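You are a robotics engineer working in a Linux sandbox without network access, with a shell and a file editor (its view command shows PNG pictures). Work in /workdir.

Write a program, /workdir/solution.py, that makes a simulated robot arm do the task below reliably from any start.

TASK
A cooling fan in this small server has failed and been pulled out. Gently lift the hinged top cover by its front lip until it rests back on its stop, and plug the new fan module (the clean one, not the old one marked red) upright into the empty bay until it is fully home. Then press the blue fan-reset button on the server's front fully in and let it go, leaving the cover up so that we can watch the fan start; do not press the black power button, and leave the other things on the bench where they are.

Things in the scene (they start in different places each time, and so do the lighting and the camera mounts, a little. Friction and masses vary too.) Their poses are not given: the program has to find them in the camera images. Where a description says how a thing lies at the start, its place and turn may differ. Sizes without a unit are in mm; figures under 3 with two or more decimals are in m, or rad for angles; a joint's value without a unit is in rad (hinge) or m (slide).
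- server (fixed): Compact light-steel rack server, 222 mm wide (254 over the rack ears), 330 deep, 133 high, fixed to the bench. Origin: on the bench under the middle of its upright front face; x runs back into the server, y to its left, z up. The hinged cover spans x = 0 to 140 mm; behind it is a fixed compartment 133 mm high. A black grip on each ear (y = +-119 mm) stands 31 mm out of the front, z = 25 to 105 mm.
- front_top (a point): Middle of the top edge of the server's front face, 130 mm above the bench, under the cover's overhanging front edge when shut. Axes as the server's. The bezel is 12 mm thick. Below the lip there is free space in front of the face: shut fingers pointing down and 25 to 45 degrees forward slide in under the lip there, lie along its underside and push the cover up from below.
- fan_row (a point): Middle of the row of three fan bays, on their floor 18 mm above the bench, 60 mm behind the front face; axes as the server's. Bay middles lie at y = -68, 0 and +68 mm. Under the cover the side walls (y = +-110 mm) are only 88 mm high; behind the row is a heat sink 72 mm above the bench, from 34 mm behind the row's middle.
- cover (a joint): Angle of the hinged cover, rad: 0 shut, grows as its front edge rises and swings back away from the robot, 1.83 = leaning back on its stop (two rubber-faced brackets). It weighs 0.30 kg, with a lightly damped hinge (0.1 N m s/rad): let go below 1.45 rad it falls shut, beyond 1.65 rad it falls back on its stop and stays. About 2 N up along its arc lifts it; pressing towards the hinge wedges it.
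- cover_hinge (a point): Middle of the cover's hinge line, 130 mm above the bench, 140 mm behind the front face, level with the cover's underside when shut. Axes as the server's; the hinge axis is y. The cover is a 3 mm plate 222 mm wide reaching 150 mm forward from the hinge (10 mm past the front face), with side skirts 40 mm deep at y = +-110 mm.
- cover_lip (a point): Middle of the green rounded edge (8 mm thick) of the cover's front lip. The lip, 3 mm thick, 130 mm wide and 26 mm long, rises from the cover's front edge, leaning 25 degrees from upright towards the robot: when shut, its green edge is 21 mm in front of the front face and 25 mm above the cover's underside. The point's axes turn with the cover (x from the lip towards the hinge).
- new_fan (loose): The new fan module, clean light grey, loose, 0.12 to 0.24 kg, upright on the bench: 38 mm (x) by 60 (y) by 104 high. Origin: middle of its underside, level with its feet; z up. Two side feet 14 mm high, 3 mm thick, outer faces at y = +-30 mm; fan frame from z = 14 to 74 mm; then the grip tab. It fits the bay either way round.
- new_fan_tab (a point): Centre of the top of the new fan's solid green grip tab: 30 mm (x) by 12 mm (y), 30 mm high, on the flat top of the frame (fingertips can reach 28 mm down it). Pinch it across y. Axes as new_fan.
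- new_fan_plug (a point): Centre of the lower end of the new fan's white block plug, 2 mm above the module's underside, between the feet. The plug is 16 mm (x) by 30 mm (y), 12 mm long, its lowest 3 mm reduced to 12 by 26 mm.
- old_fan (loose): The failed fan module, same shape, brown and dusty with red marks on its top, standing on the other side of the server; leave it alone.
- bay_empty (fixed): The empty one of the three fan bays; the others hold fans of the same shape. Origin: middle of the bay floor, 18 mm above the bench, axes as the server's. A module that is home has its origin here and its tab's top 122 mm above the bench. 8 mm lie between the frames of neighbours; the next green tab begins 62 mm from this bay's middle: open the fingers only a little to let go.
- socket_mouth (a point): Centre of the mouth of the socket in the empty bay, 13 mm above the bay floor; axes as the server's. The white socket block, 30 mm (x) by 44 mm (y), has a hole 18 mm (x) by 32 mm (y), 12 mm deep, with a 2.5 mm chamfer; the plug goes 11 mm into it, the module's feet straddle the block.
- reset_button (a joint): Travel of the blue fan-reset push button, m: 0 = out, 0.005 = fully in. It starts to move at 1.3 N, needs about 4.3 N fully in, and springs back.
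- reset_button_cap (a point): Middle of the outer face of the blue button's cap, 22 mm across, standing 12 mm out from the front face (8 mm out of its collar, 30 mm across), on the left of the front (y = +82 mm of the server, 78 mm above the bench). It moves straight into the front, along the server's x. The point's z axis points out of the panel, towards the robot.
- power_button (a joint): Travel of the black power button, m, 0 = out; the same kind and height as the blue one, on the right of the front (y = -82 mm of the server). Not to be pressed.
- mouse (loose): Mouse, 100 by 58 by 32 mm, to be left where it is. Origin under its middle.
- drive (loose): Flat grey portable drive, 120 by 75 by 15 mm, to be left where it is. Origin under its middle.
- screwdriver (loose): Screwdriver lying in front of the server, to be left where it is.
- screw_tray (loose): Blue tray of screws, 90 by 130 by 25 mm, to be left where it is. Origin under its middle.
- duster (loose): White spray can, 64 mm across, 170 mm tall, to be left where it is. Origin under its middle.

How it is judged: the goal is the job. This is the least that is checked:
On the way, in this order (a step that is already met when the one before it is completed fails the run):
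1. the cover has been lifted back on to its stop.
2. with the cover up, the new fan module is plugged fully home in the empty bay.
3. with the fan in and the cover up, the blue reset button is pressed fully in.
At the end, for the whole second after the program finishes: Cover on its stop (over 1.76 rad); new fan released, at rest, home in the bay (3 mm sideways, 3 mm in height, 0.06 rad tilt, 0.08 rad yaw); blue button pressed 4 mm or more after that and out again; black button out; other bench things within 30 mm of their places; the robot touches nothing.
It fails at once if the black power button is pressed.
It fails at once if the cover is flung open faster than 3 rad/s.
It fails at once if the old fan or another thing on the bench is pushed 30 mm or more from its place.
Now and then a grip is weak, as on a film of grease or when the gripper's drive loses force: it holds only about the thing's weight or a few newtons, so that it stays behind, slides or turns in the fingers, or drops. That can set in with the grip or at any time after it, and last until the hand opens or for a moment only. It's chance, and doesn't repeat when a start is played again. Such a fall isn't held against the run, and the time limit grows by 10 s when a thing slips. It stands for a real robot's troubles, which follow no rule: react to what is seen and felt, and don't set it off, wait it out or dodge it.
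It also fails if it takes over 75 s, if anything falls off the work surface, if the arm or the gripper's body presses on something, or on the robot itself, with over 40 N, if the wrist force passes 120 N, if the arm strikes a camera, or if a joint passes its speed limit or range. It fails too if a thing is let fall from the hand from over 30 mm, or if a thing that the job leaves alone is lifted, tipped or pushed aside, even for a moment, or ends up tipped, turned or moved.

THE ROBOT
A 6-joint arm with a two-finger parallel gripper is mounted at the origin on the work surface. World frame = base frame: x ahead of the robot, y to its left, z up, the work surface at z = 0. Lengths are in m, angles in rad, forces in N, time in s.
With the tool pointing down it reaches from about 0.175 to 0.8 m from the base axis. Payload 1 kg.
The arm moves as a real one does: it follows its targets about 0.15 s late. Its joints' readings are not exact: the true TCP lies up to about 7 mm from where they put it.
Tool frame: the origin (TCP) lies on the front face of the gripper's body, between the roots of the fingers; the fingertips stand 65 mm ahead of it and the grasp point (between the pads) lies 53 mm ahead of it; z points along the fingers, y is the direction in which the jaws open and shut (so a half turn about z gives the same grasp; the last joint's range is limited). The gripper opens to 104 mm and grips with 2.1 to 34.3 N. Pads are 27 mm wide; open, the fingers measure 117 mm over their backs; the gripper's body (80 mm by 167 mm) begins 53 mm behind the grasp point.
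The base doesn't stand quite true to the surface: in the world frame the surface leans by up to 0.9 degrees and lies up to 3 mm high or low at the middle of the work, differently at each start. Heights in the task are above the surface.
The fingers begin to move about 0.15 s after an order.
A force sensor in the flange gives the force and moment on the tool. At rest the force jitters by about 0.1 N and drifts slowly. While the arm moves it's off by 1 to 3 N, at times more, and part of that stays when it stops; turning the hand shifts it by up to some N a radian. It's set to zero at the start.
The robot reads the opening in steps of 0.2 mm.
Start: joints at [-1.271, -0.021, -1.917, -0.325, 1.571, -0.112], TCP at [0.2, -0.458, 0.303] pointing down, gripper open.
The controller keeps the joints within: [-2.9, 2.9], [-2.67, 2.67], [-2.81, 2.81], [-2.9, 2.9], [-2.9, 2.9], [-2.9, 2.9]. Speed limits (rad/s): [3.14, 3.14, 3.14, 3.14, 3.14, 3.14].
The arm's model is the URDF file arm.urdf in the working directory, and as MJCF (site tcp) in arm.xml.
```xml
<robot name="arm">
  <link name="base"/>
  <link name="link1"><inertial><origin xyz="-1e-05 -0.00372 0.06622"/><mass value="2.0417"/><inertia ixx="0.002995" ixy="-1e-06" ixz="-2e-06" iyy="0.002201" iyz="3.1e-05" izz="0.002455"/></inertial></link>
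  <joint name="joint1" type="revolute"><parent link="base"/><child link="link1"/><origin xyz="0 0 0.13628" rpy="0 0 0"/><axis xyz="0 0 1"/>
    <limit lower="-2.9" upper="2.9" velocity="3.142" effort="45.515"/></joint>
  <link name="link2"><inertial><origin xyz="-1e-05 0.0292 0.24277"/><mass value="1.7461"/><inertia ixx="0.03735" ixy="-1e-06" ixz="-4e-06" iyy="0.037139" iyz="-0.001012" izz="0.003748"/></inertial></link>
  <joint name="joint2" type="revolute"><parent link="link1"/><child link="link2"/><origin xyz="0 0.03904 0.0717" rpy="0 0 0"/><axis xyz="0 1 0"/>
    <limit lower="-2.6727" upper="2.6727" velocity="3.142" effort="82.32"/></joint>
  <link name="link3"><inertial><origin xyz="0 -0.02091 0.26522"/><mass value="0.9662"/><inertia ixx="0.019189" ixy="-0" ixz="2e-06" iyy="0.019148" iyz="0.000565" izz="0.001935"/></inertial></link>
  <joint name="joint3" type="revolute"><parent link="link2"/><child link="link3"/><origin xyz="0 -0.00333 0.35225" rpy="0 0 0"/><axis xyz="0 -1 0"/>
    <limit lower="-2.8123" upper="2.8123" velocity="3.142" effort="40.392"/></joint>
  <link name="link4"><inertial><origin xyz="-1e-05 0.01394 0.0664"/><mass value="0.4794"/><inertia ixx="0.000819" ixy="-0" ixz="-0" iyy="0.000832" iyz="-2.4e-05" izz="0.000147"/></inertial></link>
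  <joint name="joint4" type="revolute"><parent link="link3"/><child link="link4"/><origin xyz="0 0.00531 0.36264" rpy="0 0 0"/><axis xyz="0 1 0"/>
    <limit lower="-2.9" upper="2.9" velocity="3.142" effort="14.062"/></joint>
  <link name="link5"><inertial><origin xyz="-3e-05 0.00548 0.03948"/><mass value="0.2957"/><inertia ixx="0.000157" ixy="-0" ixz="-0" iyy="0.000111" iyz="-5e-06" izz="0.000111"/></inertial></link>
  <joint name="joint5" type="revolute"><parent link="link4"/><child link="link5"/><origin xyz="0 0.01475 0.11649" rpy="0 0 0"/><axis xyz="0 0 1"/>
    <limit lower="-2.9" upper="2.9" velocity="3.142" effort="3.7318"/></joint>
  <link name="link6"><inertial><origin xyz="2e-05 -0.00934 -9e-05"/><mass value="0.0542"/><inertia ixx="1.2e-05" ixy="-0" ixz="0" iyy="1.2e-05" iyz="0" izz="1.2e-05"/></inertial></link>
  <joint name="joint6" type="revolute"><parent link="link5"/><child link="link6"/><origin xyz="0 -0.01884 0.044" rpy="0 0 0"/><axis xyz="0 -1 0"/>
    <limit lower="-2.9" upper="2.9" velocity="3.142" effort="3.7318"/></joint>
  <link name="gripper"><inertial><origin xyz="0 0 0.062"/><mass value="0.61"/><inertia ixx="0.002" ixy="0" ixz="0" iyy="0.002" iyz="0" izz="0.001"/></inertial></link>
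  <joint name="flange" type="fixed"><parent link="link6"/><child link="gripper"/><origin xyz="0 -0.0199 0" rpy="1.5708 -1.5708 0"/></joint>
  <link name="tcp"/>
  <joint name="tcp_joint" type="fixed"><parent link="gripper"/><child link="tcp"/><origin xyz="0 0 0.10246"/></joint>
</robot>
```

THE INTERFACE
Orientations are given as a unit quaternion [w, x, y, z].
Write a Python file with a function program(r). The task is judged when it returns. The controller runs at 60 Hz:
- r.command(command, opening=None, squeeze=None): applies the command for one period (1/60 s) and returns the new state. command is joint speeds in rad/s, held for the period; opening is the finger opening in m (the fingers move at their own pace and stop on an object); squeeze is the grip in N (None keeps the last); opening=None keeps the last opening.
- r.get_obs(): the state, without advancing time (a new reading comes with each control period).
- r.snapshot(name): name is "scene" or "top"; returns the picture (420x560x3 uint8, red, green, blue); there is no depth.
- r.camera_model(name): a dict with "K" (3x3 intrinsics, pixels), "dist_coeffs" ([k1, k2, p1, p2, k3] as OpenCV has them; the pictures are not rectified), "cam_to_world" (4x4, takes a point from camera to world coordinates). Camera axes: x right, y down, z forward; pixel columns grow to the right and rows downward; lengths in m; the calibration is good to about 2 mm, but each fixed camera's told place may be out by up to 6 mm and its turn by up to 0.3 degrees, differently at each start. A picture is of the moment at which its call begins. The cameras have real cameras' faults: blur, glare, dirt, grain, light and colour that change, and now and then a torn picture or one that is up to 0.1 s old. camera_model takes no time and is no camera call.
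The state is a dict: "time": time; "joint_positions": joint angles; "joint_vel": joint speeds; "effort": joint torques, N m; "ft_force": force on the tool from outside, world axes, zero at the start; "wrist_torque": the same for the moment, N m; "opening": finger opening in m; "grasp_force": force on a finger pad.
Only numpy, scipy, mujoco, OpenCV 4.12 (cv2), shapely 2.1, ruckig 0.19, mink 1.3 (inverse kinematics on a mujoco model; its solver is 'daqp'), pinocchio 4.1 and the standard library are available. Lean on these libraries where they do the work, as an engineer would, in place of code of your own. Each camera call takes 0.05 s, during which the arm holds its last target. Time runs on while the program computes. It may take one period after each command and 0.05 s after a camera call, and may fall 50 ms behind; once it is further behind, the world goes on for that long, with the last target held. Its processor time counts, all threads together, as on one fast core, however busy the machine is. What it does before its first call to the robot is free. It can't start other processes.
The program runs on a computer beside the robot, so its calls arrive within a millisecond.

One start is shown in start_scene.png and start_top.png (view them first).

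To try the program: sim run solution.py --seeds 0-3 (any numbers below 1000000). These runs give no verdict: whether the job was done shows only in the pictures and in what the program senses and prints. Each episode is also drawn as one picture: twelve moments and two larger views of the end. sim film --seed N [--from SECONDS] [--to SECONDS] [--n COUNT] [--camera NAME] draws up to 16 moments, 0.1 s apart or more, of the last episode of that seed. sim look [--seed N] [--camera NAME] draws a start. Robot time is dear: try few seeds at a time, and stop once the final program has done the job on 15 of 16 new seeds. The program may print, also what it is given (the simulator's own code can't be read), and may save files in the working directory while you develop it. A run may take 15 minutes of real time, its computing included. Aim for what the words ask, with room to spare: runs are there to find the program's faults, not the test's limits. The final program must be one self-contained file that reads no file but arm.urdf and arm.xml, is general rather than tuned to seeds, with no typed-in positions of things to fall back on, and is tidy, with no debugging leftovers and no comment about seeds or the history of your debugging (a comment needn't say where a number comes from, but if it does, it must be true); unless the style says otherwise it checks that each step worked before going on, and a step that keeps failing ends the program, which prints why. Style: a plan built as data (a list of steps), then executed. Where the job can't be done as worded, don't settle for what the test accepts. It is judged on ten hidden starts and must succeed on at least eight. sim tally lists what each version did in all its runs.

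View /workdir/start_scene.png

View /workdir/start_top.png

```bash
cd /workdir; ls -la; cat arm.xml; sim --help; nproc
```

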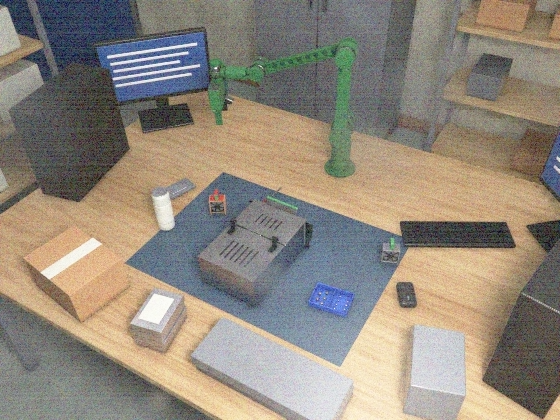

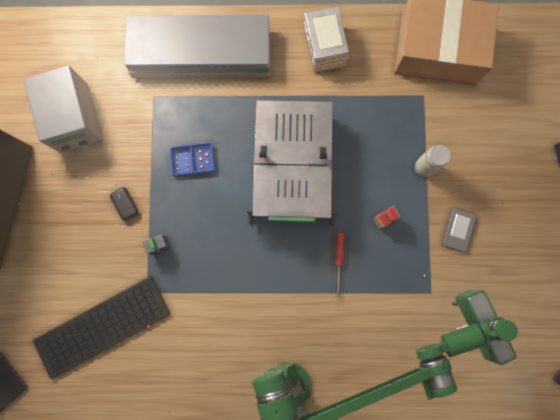

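```text
total 752
drwxr-xr-x  3 agent agent   4096 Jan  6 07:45 .
drwxr-xr-x 23 root  root    4096 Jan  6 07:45 ..
-rw-r--r--  1 agent agent   3043 Jan  1  1970 arm.urdf
-rw-r--r--  1 agent agent   2084 Jan  1  1970 arm.xml
drwxr-xr-x  2 agent agent   4096 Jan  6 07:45 pics
-rw-r--r--  1 agent agent 520022 Jan  1  1970 start_scene.png
-rw-r--r--  1 agent agent 228394 Jan  1  1970 start_top.png
<mujoco model="arm">
  <compiler angle="radian" eulerseq="XYZ"/>
  <worldbody>
    <body name="link1" pos="0 0 0.13628" euler="0 0 0">
      <joint name="joint1" axis="0 0 1" range="-2.9 2.9" armature="0.184"/>
      <inertial pos="-1e-05 -0.00372 0.06622" mass="2.0417" fullinertia="0.002995 0.002201 0.002455 -1e-06 -2e-06 3.1e-05"/>
      <body name="link2" pos="0 0.03904 0.0717" euler="0 0 0">
        <joint name="joint2" axis="0 1 0" range="-2.6727 2.6727" armature="0.3"/>
        <inertial pos="-1e-05 0.0292 0.24277" mass="1.7461" fullinertia="0.03735 0.037139 0.003748 -1e-06 -4e-06 -0.001012"/>
        <body name="link3" pos="0 -0.00333 0.35225" euler="0 0 0">
          <joint name="joint3" axis="0 -1 0" range="-2.8123 2.8123" armature="0.105"/>
          <inertial pos="0 -0.02091 0.26522" mass="0.9662" fullinertia="0.019189 0.019148 0.001935 -0 2e-06 0.000565"/>
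          <body name="link4" pos="0 0.00531 0.36264" euler="0 0 0">
            <joint name="joint4" axis="0 1 0" range="-2.9 2.9" armature="0.0207"/>
            <inertial pos="-1e-05 0.01394 0.0664" mass="0.4794" fullinertia="0.000819 0.000832 0.000147 -0 -0 -2.4e-05"/>
            <body name="link5" pos="0 0.01475 0.11649" euler="0 0 0">
              <joint name="joint5" axis="0 0 1" range="-2.9 2.9" armature="0.00583"/>
              <inertial pos="-3e-05 0.00548 0.03948" mass="0.2957" fullinertia="0.000157 0.000111 0.000111 -0 -0 -5e-06"/>
              <body name="link6" pos="0 -0.01884 0.044" euler="0 0 0">
                <joint name="joint6" axis="0 -1 0" range="-2.9 2.9" armature="0.00248"/>
                <inertial pos="2e-05 -0.00934 -9e-05" mass="0.0542" fullinertia="1.2e-05 1.2e-05 1.2e-05 -0 0 0"/>
                <body name="gripper" pos="0 -0.0199 0" euler="1.5708 -1.5708 0">
                  <inertial pos="0 0 0.062" mass="0.61" diaginertia="0.002 0.002 0.001"/>
                  <site name="tcp" pos="0 0 0.10246"/>
                </body>
              </body>
            </body>
          </body>
        </body>
      </body>
    </body>
  </worldbody>
</mujoco>usage: sim [-h] {run,look,film,tally} ...

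positional arguments:
  {run,look,film,tally}

options:
  -h, --help            show this help message and exit
4
```

```bash
cd /workdir; for c in run look film tally; do sim $c --help; done; ls pics; sim tally; which python python3; python3 -c "import cv2,mujoco,matplotlib;print(mujoco.__version__)"
```

```text
usage: sim run [-h] [--seeds SEEDS] [--film] program

positional arguments:
  program

options:
  -h, --help     show this help message and exit
  --seeds SEEDS
  --film
usage: sim look [-h] [--seed SEED] [--camera CAMERA]

options:
  -h, --help       show this help message and exit
  --seed SEED
  --camera CAMERA
usage: sim film [-h] [--seed SEED] [--from START] [--to STOP] [--n N]
                [--camera CAMERA]

options:
  -h, --help       show this help message and exit
  --seed SEED
  --from START
  --to STOP
  --n N
  --camera CAMERA
usage: sim tally [-h] [program]

positional arguments:
  program

options:
  -h, --help  show this help message and exit
no runs yet
/bin/python
/bin/python3
Traceback (most recent call last):
  File "<string>", line 1, in <module>
    import cv2,mujoco,matplotlib;print(mujoco.__version__)
    ^^^^^^^^^^^^^^^^^^^^^^^^^^^^
ModuleNotFoundError: No module named 'matplotlib'
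```

```bash
cd /workdir; mkdir -p dev data; cat > dev/grab.py <<'E'
import numpy as np, pickle, os, glob
def program(r):
    d={'cam':{n:r.camera_model(n) for n in('scene','top')},'obs':r.get_obs(),'scene':[],'top':[]}
    for i in range(6):
        for n in('scene','top'): d[n].append(r.snapshot(n))
    k=len(glob.glob('/workdir/data/g*.pkl'))
    pickle.dump(d,open('/workdir/data/g%d_%d.pkl'%(k,int(d['cam']['top']['cam_to_world'][0][3]*1e6) if True else 0),'wb'))
    np.set_printoptions(precision=4,suppress=True)
    print(d['cam'],d['obs'],r.get_obs()['time'])
E
time sim run dev/grab.py --seeds 0-1; ls data pics
```

```text
seed 0: ran (1.9 s)
  peaks (forces smoothed over 0.04 s; joint_speed as a share of its limit): {'wrist_N': 0.27, 'joint_speed': 0.0}
  printed:
    {'scene': {'K': array([[533.75  ,   0.    , 279.5875],
           [  0.    , 533.75  , 219.65  ],
           [  0.    ,   0.    ,   1.    ]]), 'dist_coeffs': array([0.0198, 0.    , 0.    , 0.    , 0.    ]), 'cam_to_world': array([[-0.5276,  0.5786, -0.622 ,  1.7009],
           [ 0.8494,  0.3724, -0.374 ,  0.7295],
           [ 0.0153, -0.7256, -0.6879,  1.4184],
           [ 0.    ,  0.    ,  0.    ,  1.    ]])}, 'top': {'K': array([[534.17  ,   0.    , 279.1267],
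           [  0.    , 533.925 , 208.3683],
           [  0.    ,   0.    ,   1.    ]]), 'dist_coeffs': array([0., 0., 0., 0., 0.]), 'cam_to_world': array([[-0.0073, -0.9888,  0.1489,  0.3104],
           [-0.9999,  0.0083,  0.0062, -0.011 ],
           [-0.0074, -0.1489, -0.9888,  1.6104],
           [ 0.    ,  0.    ,  0.    ,  1.    ]])}} {'time': 0.0, 'joint_positions': array([-1.2687, -0.0192, -1.9203, -0.3201,  1.5724, -0.1119]), 'joint_vel': array([ 0.0007, -0.0019,  0.0014, -0.0107, -0.0018,  0.    ]), 'effort': array([-0.0307, -8.4158,  9.1079, -1.8152, -0.0074,  0.0015]), 'ft_force': array([0., 0., 0.]), 'wrist_torque': array([-0.    , -0.0006,  0.0004]), 'grasp_force': 0.0, 'opening': 0.1038} 0.6
seed 1: ran (1.9 s)
  peaks (forces smoothed over 0.04 s; joint_speed as a share of its limit): {'wrist_N': 0.28, 'joint_speed': 0.0}
  printed:
    {'scene': {'K': array([[533.75  ,   0.    , 279.5875],
           [  0.    , 533.75  , 219.65  ],
           [  0.    ,   0.    ,   1.    ]]), 'dist_coeffs': array([0.0198, 0.    , 0.    , 0.    , 0.    ]), 'cam_to_world': array([[-0.5128,  0.5733, -0.6391,  1.7203],
           [ 0.8584,  0.3532, -0.3719,  0.721 ],
           [ 0.0125, -0.7393, -0.6733,  1.3562],
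           [ 0.    ,  0.    ,  0.    ,  1.    ]])}, 'top': {'K': array([[534.17  ,   0.    , 279.1267],
           [  0.    , 533.925 , 208.3683],
           [  0.    ,   0.    ,   1.    ]]), 'dist_coeffs': array([0., 0., 0., 0., 0.]), 'cam_to_world': array([[-0.02  , -0.9895,  0.1433,  0.3127],
           [-0.9998,  0.0204,  0.001 ,  0.0144],
           [-0.0039, -0.1432, -0.9897,  1.6315],
           [ 0.    ,  0.    ,  0.    ,  1.    ]])}} {'time': 0.0, 'joint_positions': array([-1.2729, -0.0192, -1.9203, -0.3201,  1.5691, -0.112 ]), 'joint_vel': array([-0.0001, -0.0011,  0.0013, -0.01  ,  0.0015,  0.0014]), 'effort': array([ 0.1368, -8.459 ,  9.0956, -1.8263,  0.0304,  0.0037]), 'ft_force': array([0., 0., 0.]), 'wrist_torque': array([0.0071, 0.0047, 0.0027]), 'grasp_force': 0.0, 'opening': 0.1038} 0.6
2 run
data:
g0_310356.pkl
g1_312688.pkl

pics:

real	0m5.785s
user	0m0.019s
sys	0m0.015s
```

```bash
cd /workdir; sim run dev/grab.py --seeds 2-9 | grep seed; ls data pics; cat > dev/v1.py <<'E'
import numpy as np,pickle,glob,cv2
fs=sorted(glob.glob('data/g*.pkl'))
T=[];S=[]
for f in fs:
    d=pickle.load(open(f,'rb'))
    T.append(np.median(d['top'],0).astype('u1')[...,::-1]);S.append(np.median(d['scene'],0).astype('u1')[...,::-1])
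cv2.imwrite('a.png',np.vstack([np.hstack(T[i:i+3]) for i in(0,3,6)]))
cv2.imwrite('b.png',np.vstack([np.hstack(S[i:i+3]) for i in(0,3,6)]))
E
python dev/v1.py
```

View /workdir/a.png

View /workdir/b.png

```text
seed 2: ran (1.9 s)
seed 3: ran (1.9 s)
seed 4: ran (1.9 s)
seed 5: ran (1.9 s)
seed 6: ran (1.9 s)
seed 7: ran (1.9 s)
seed 8: ran (1.9 s)
seed 9: ran (1.9 s)
data:
g0_310356.pkl
g1_312688.pkl
g2_292584.pkl
g3_307897.pkl
g4_299549.pkl
g4_302835.pkl
g6_346917.pkl
g7_277898.pkl
g8_332869.pkl
g9_319281.pkl

pics:
```

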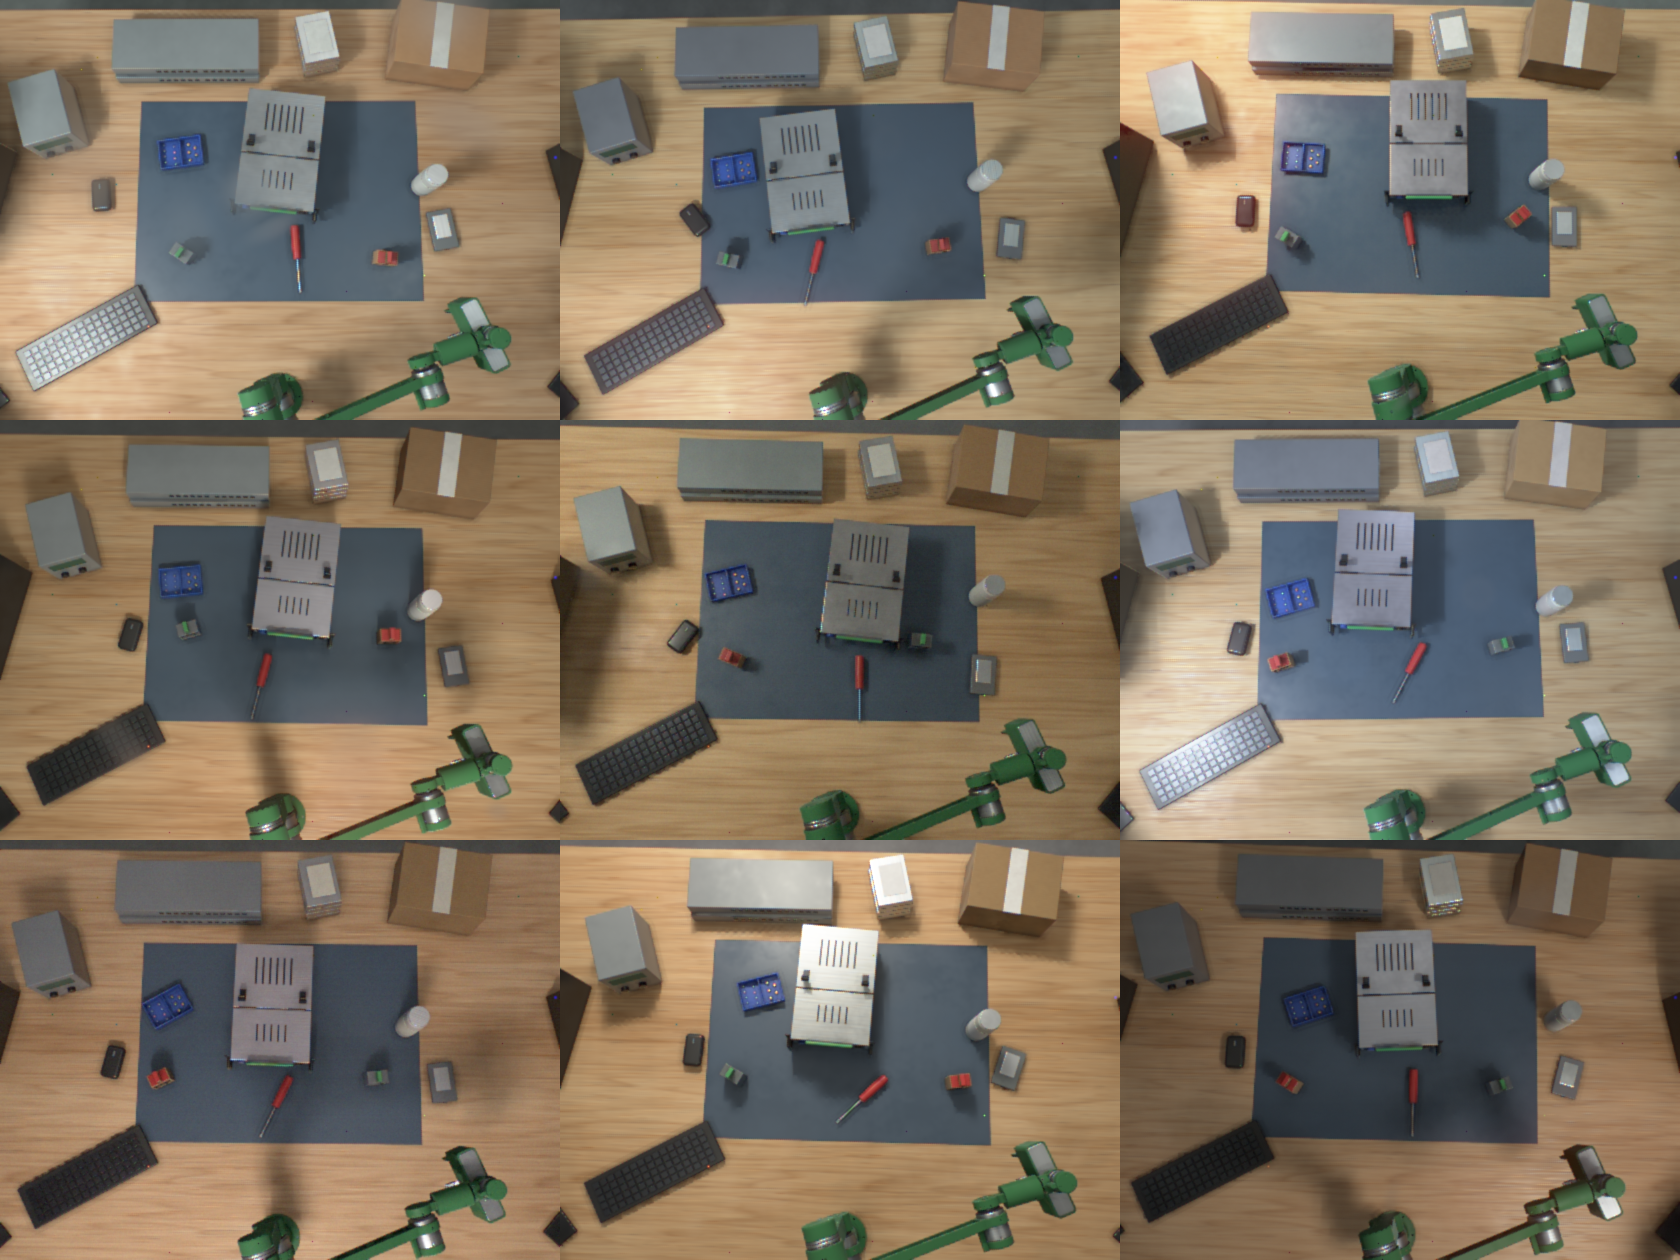

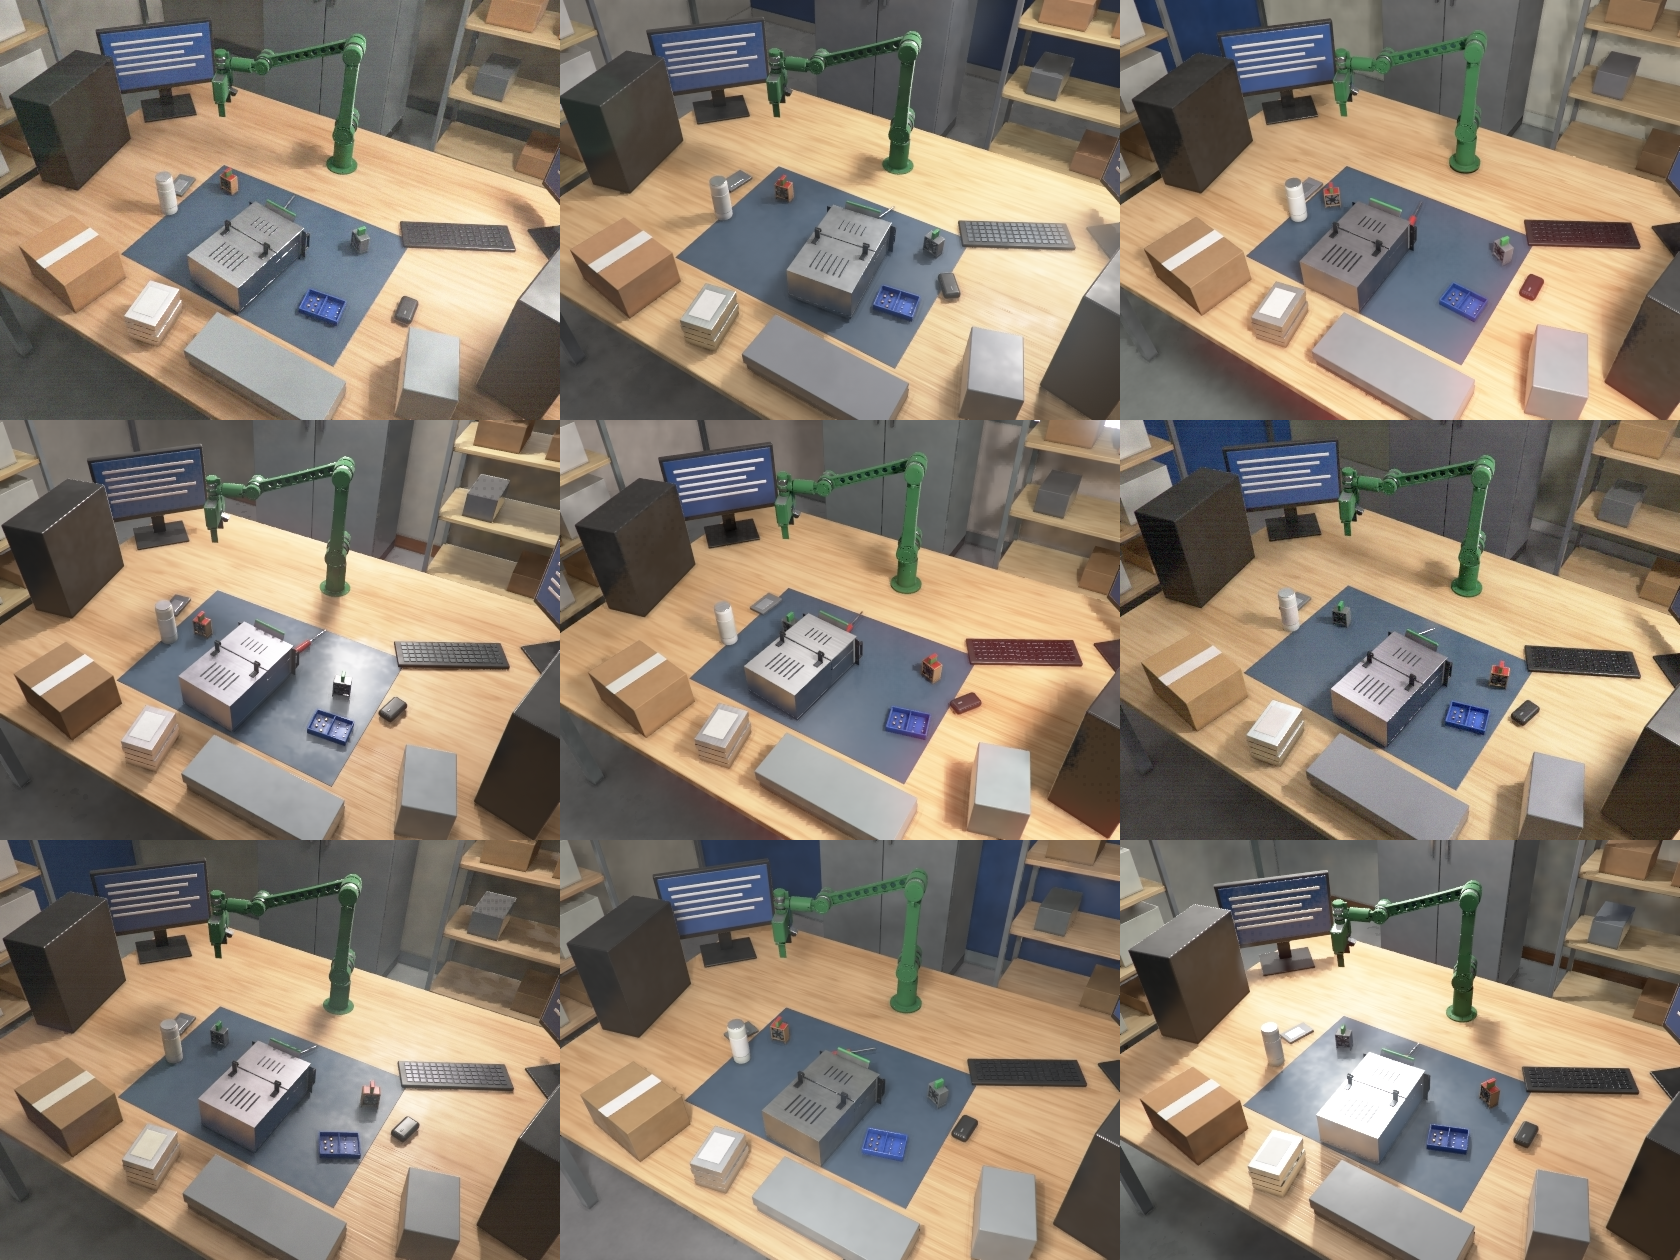

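```bash
cd /workdir; cat > dev/v2.py <<'E'
import numpy as np,pickle,glob,cv2
fs=sorted(glob.glob('data/g*.pkl'))
T=[];S=[]
for f in fs:
    d=pickle.load(open(f,'rb'))
    T.append(np.mean(d['top'],0).astype('u1')[...,::-1]);S.append(np.mean(d['scene'],0).astype('u1')[...,::-1])
z=lambda a,s:cv2.resize(a,None,fx=s,fy=s,interpolation=cv2.INTER_CUBIC)
cv2.imwrite('a.png',np.vstack([z(T[i][80:290,140:420],5) for i in(3,4)]))
cv2.imwrite('b.png',np.vstack([np.hstack([z(S[i][30:130,180:280],6) for i in(1,3,7)]),np.hstack([z(T[i][290:390,420:520],6) for i in(1,3,7)])]))
E
python dev/v2.py; sim look --seed 3; sim look --seed 3 --camera foo; ls pics
```

View /workdir/a.png

View /workdir/b.png

```text
picture: /workdir/pics/look_1.png
look_1.png
refused: cameras: scene, top
```

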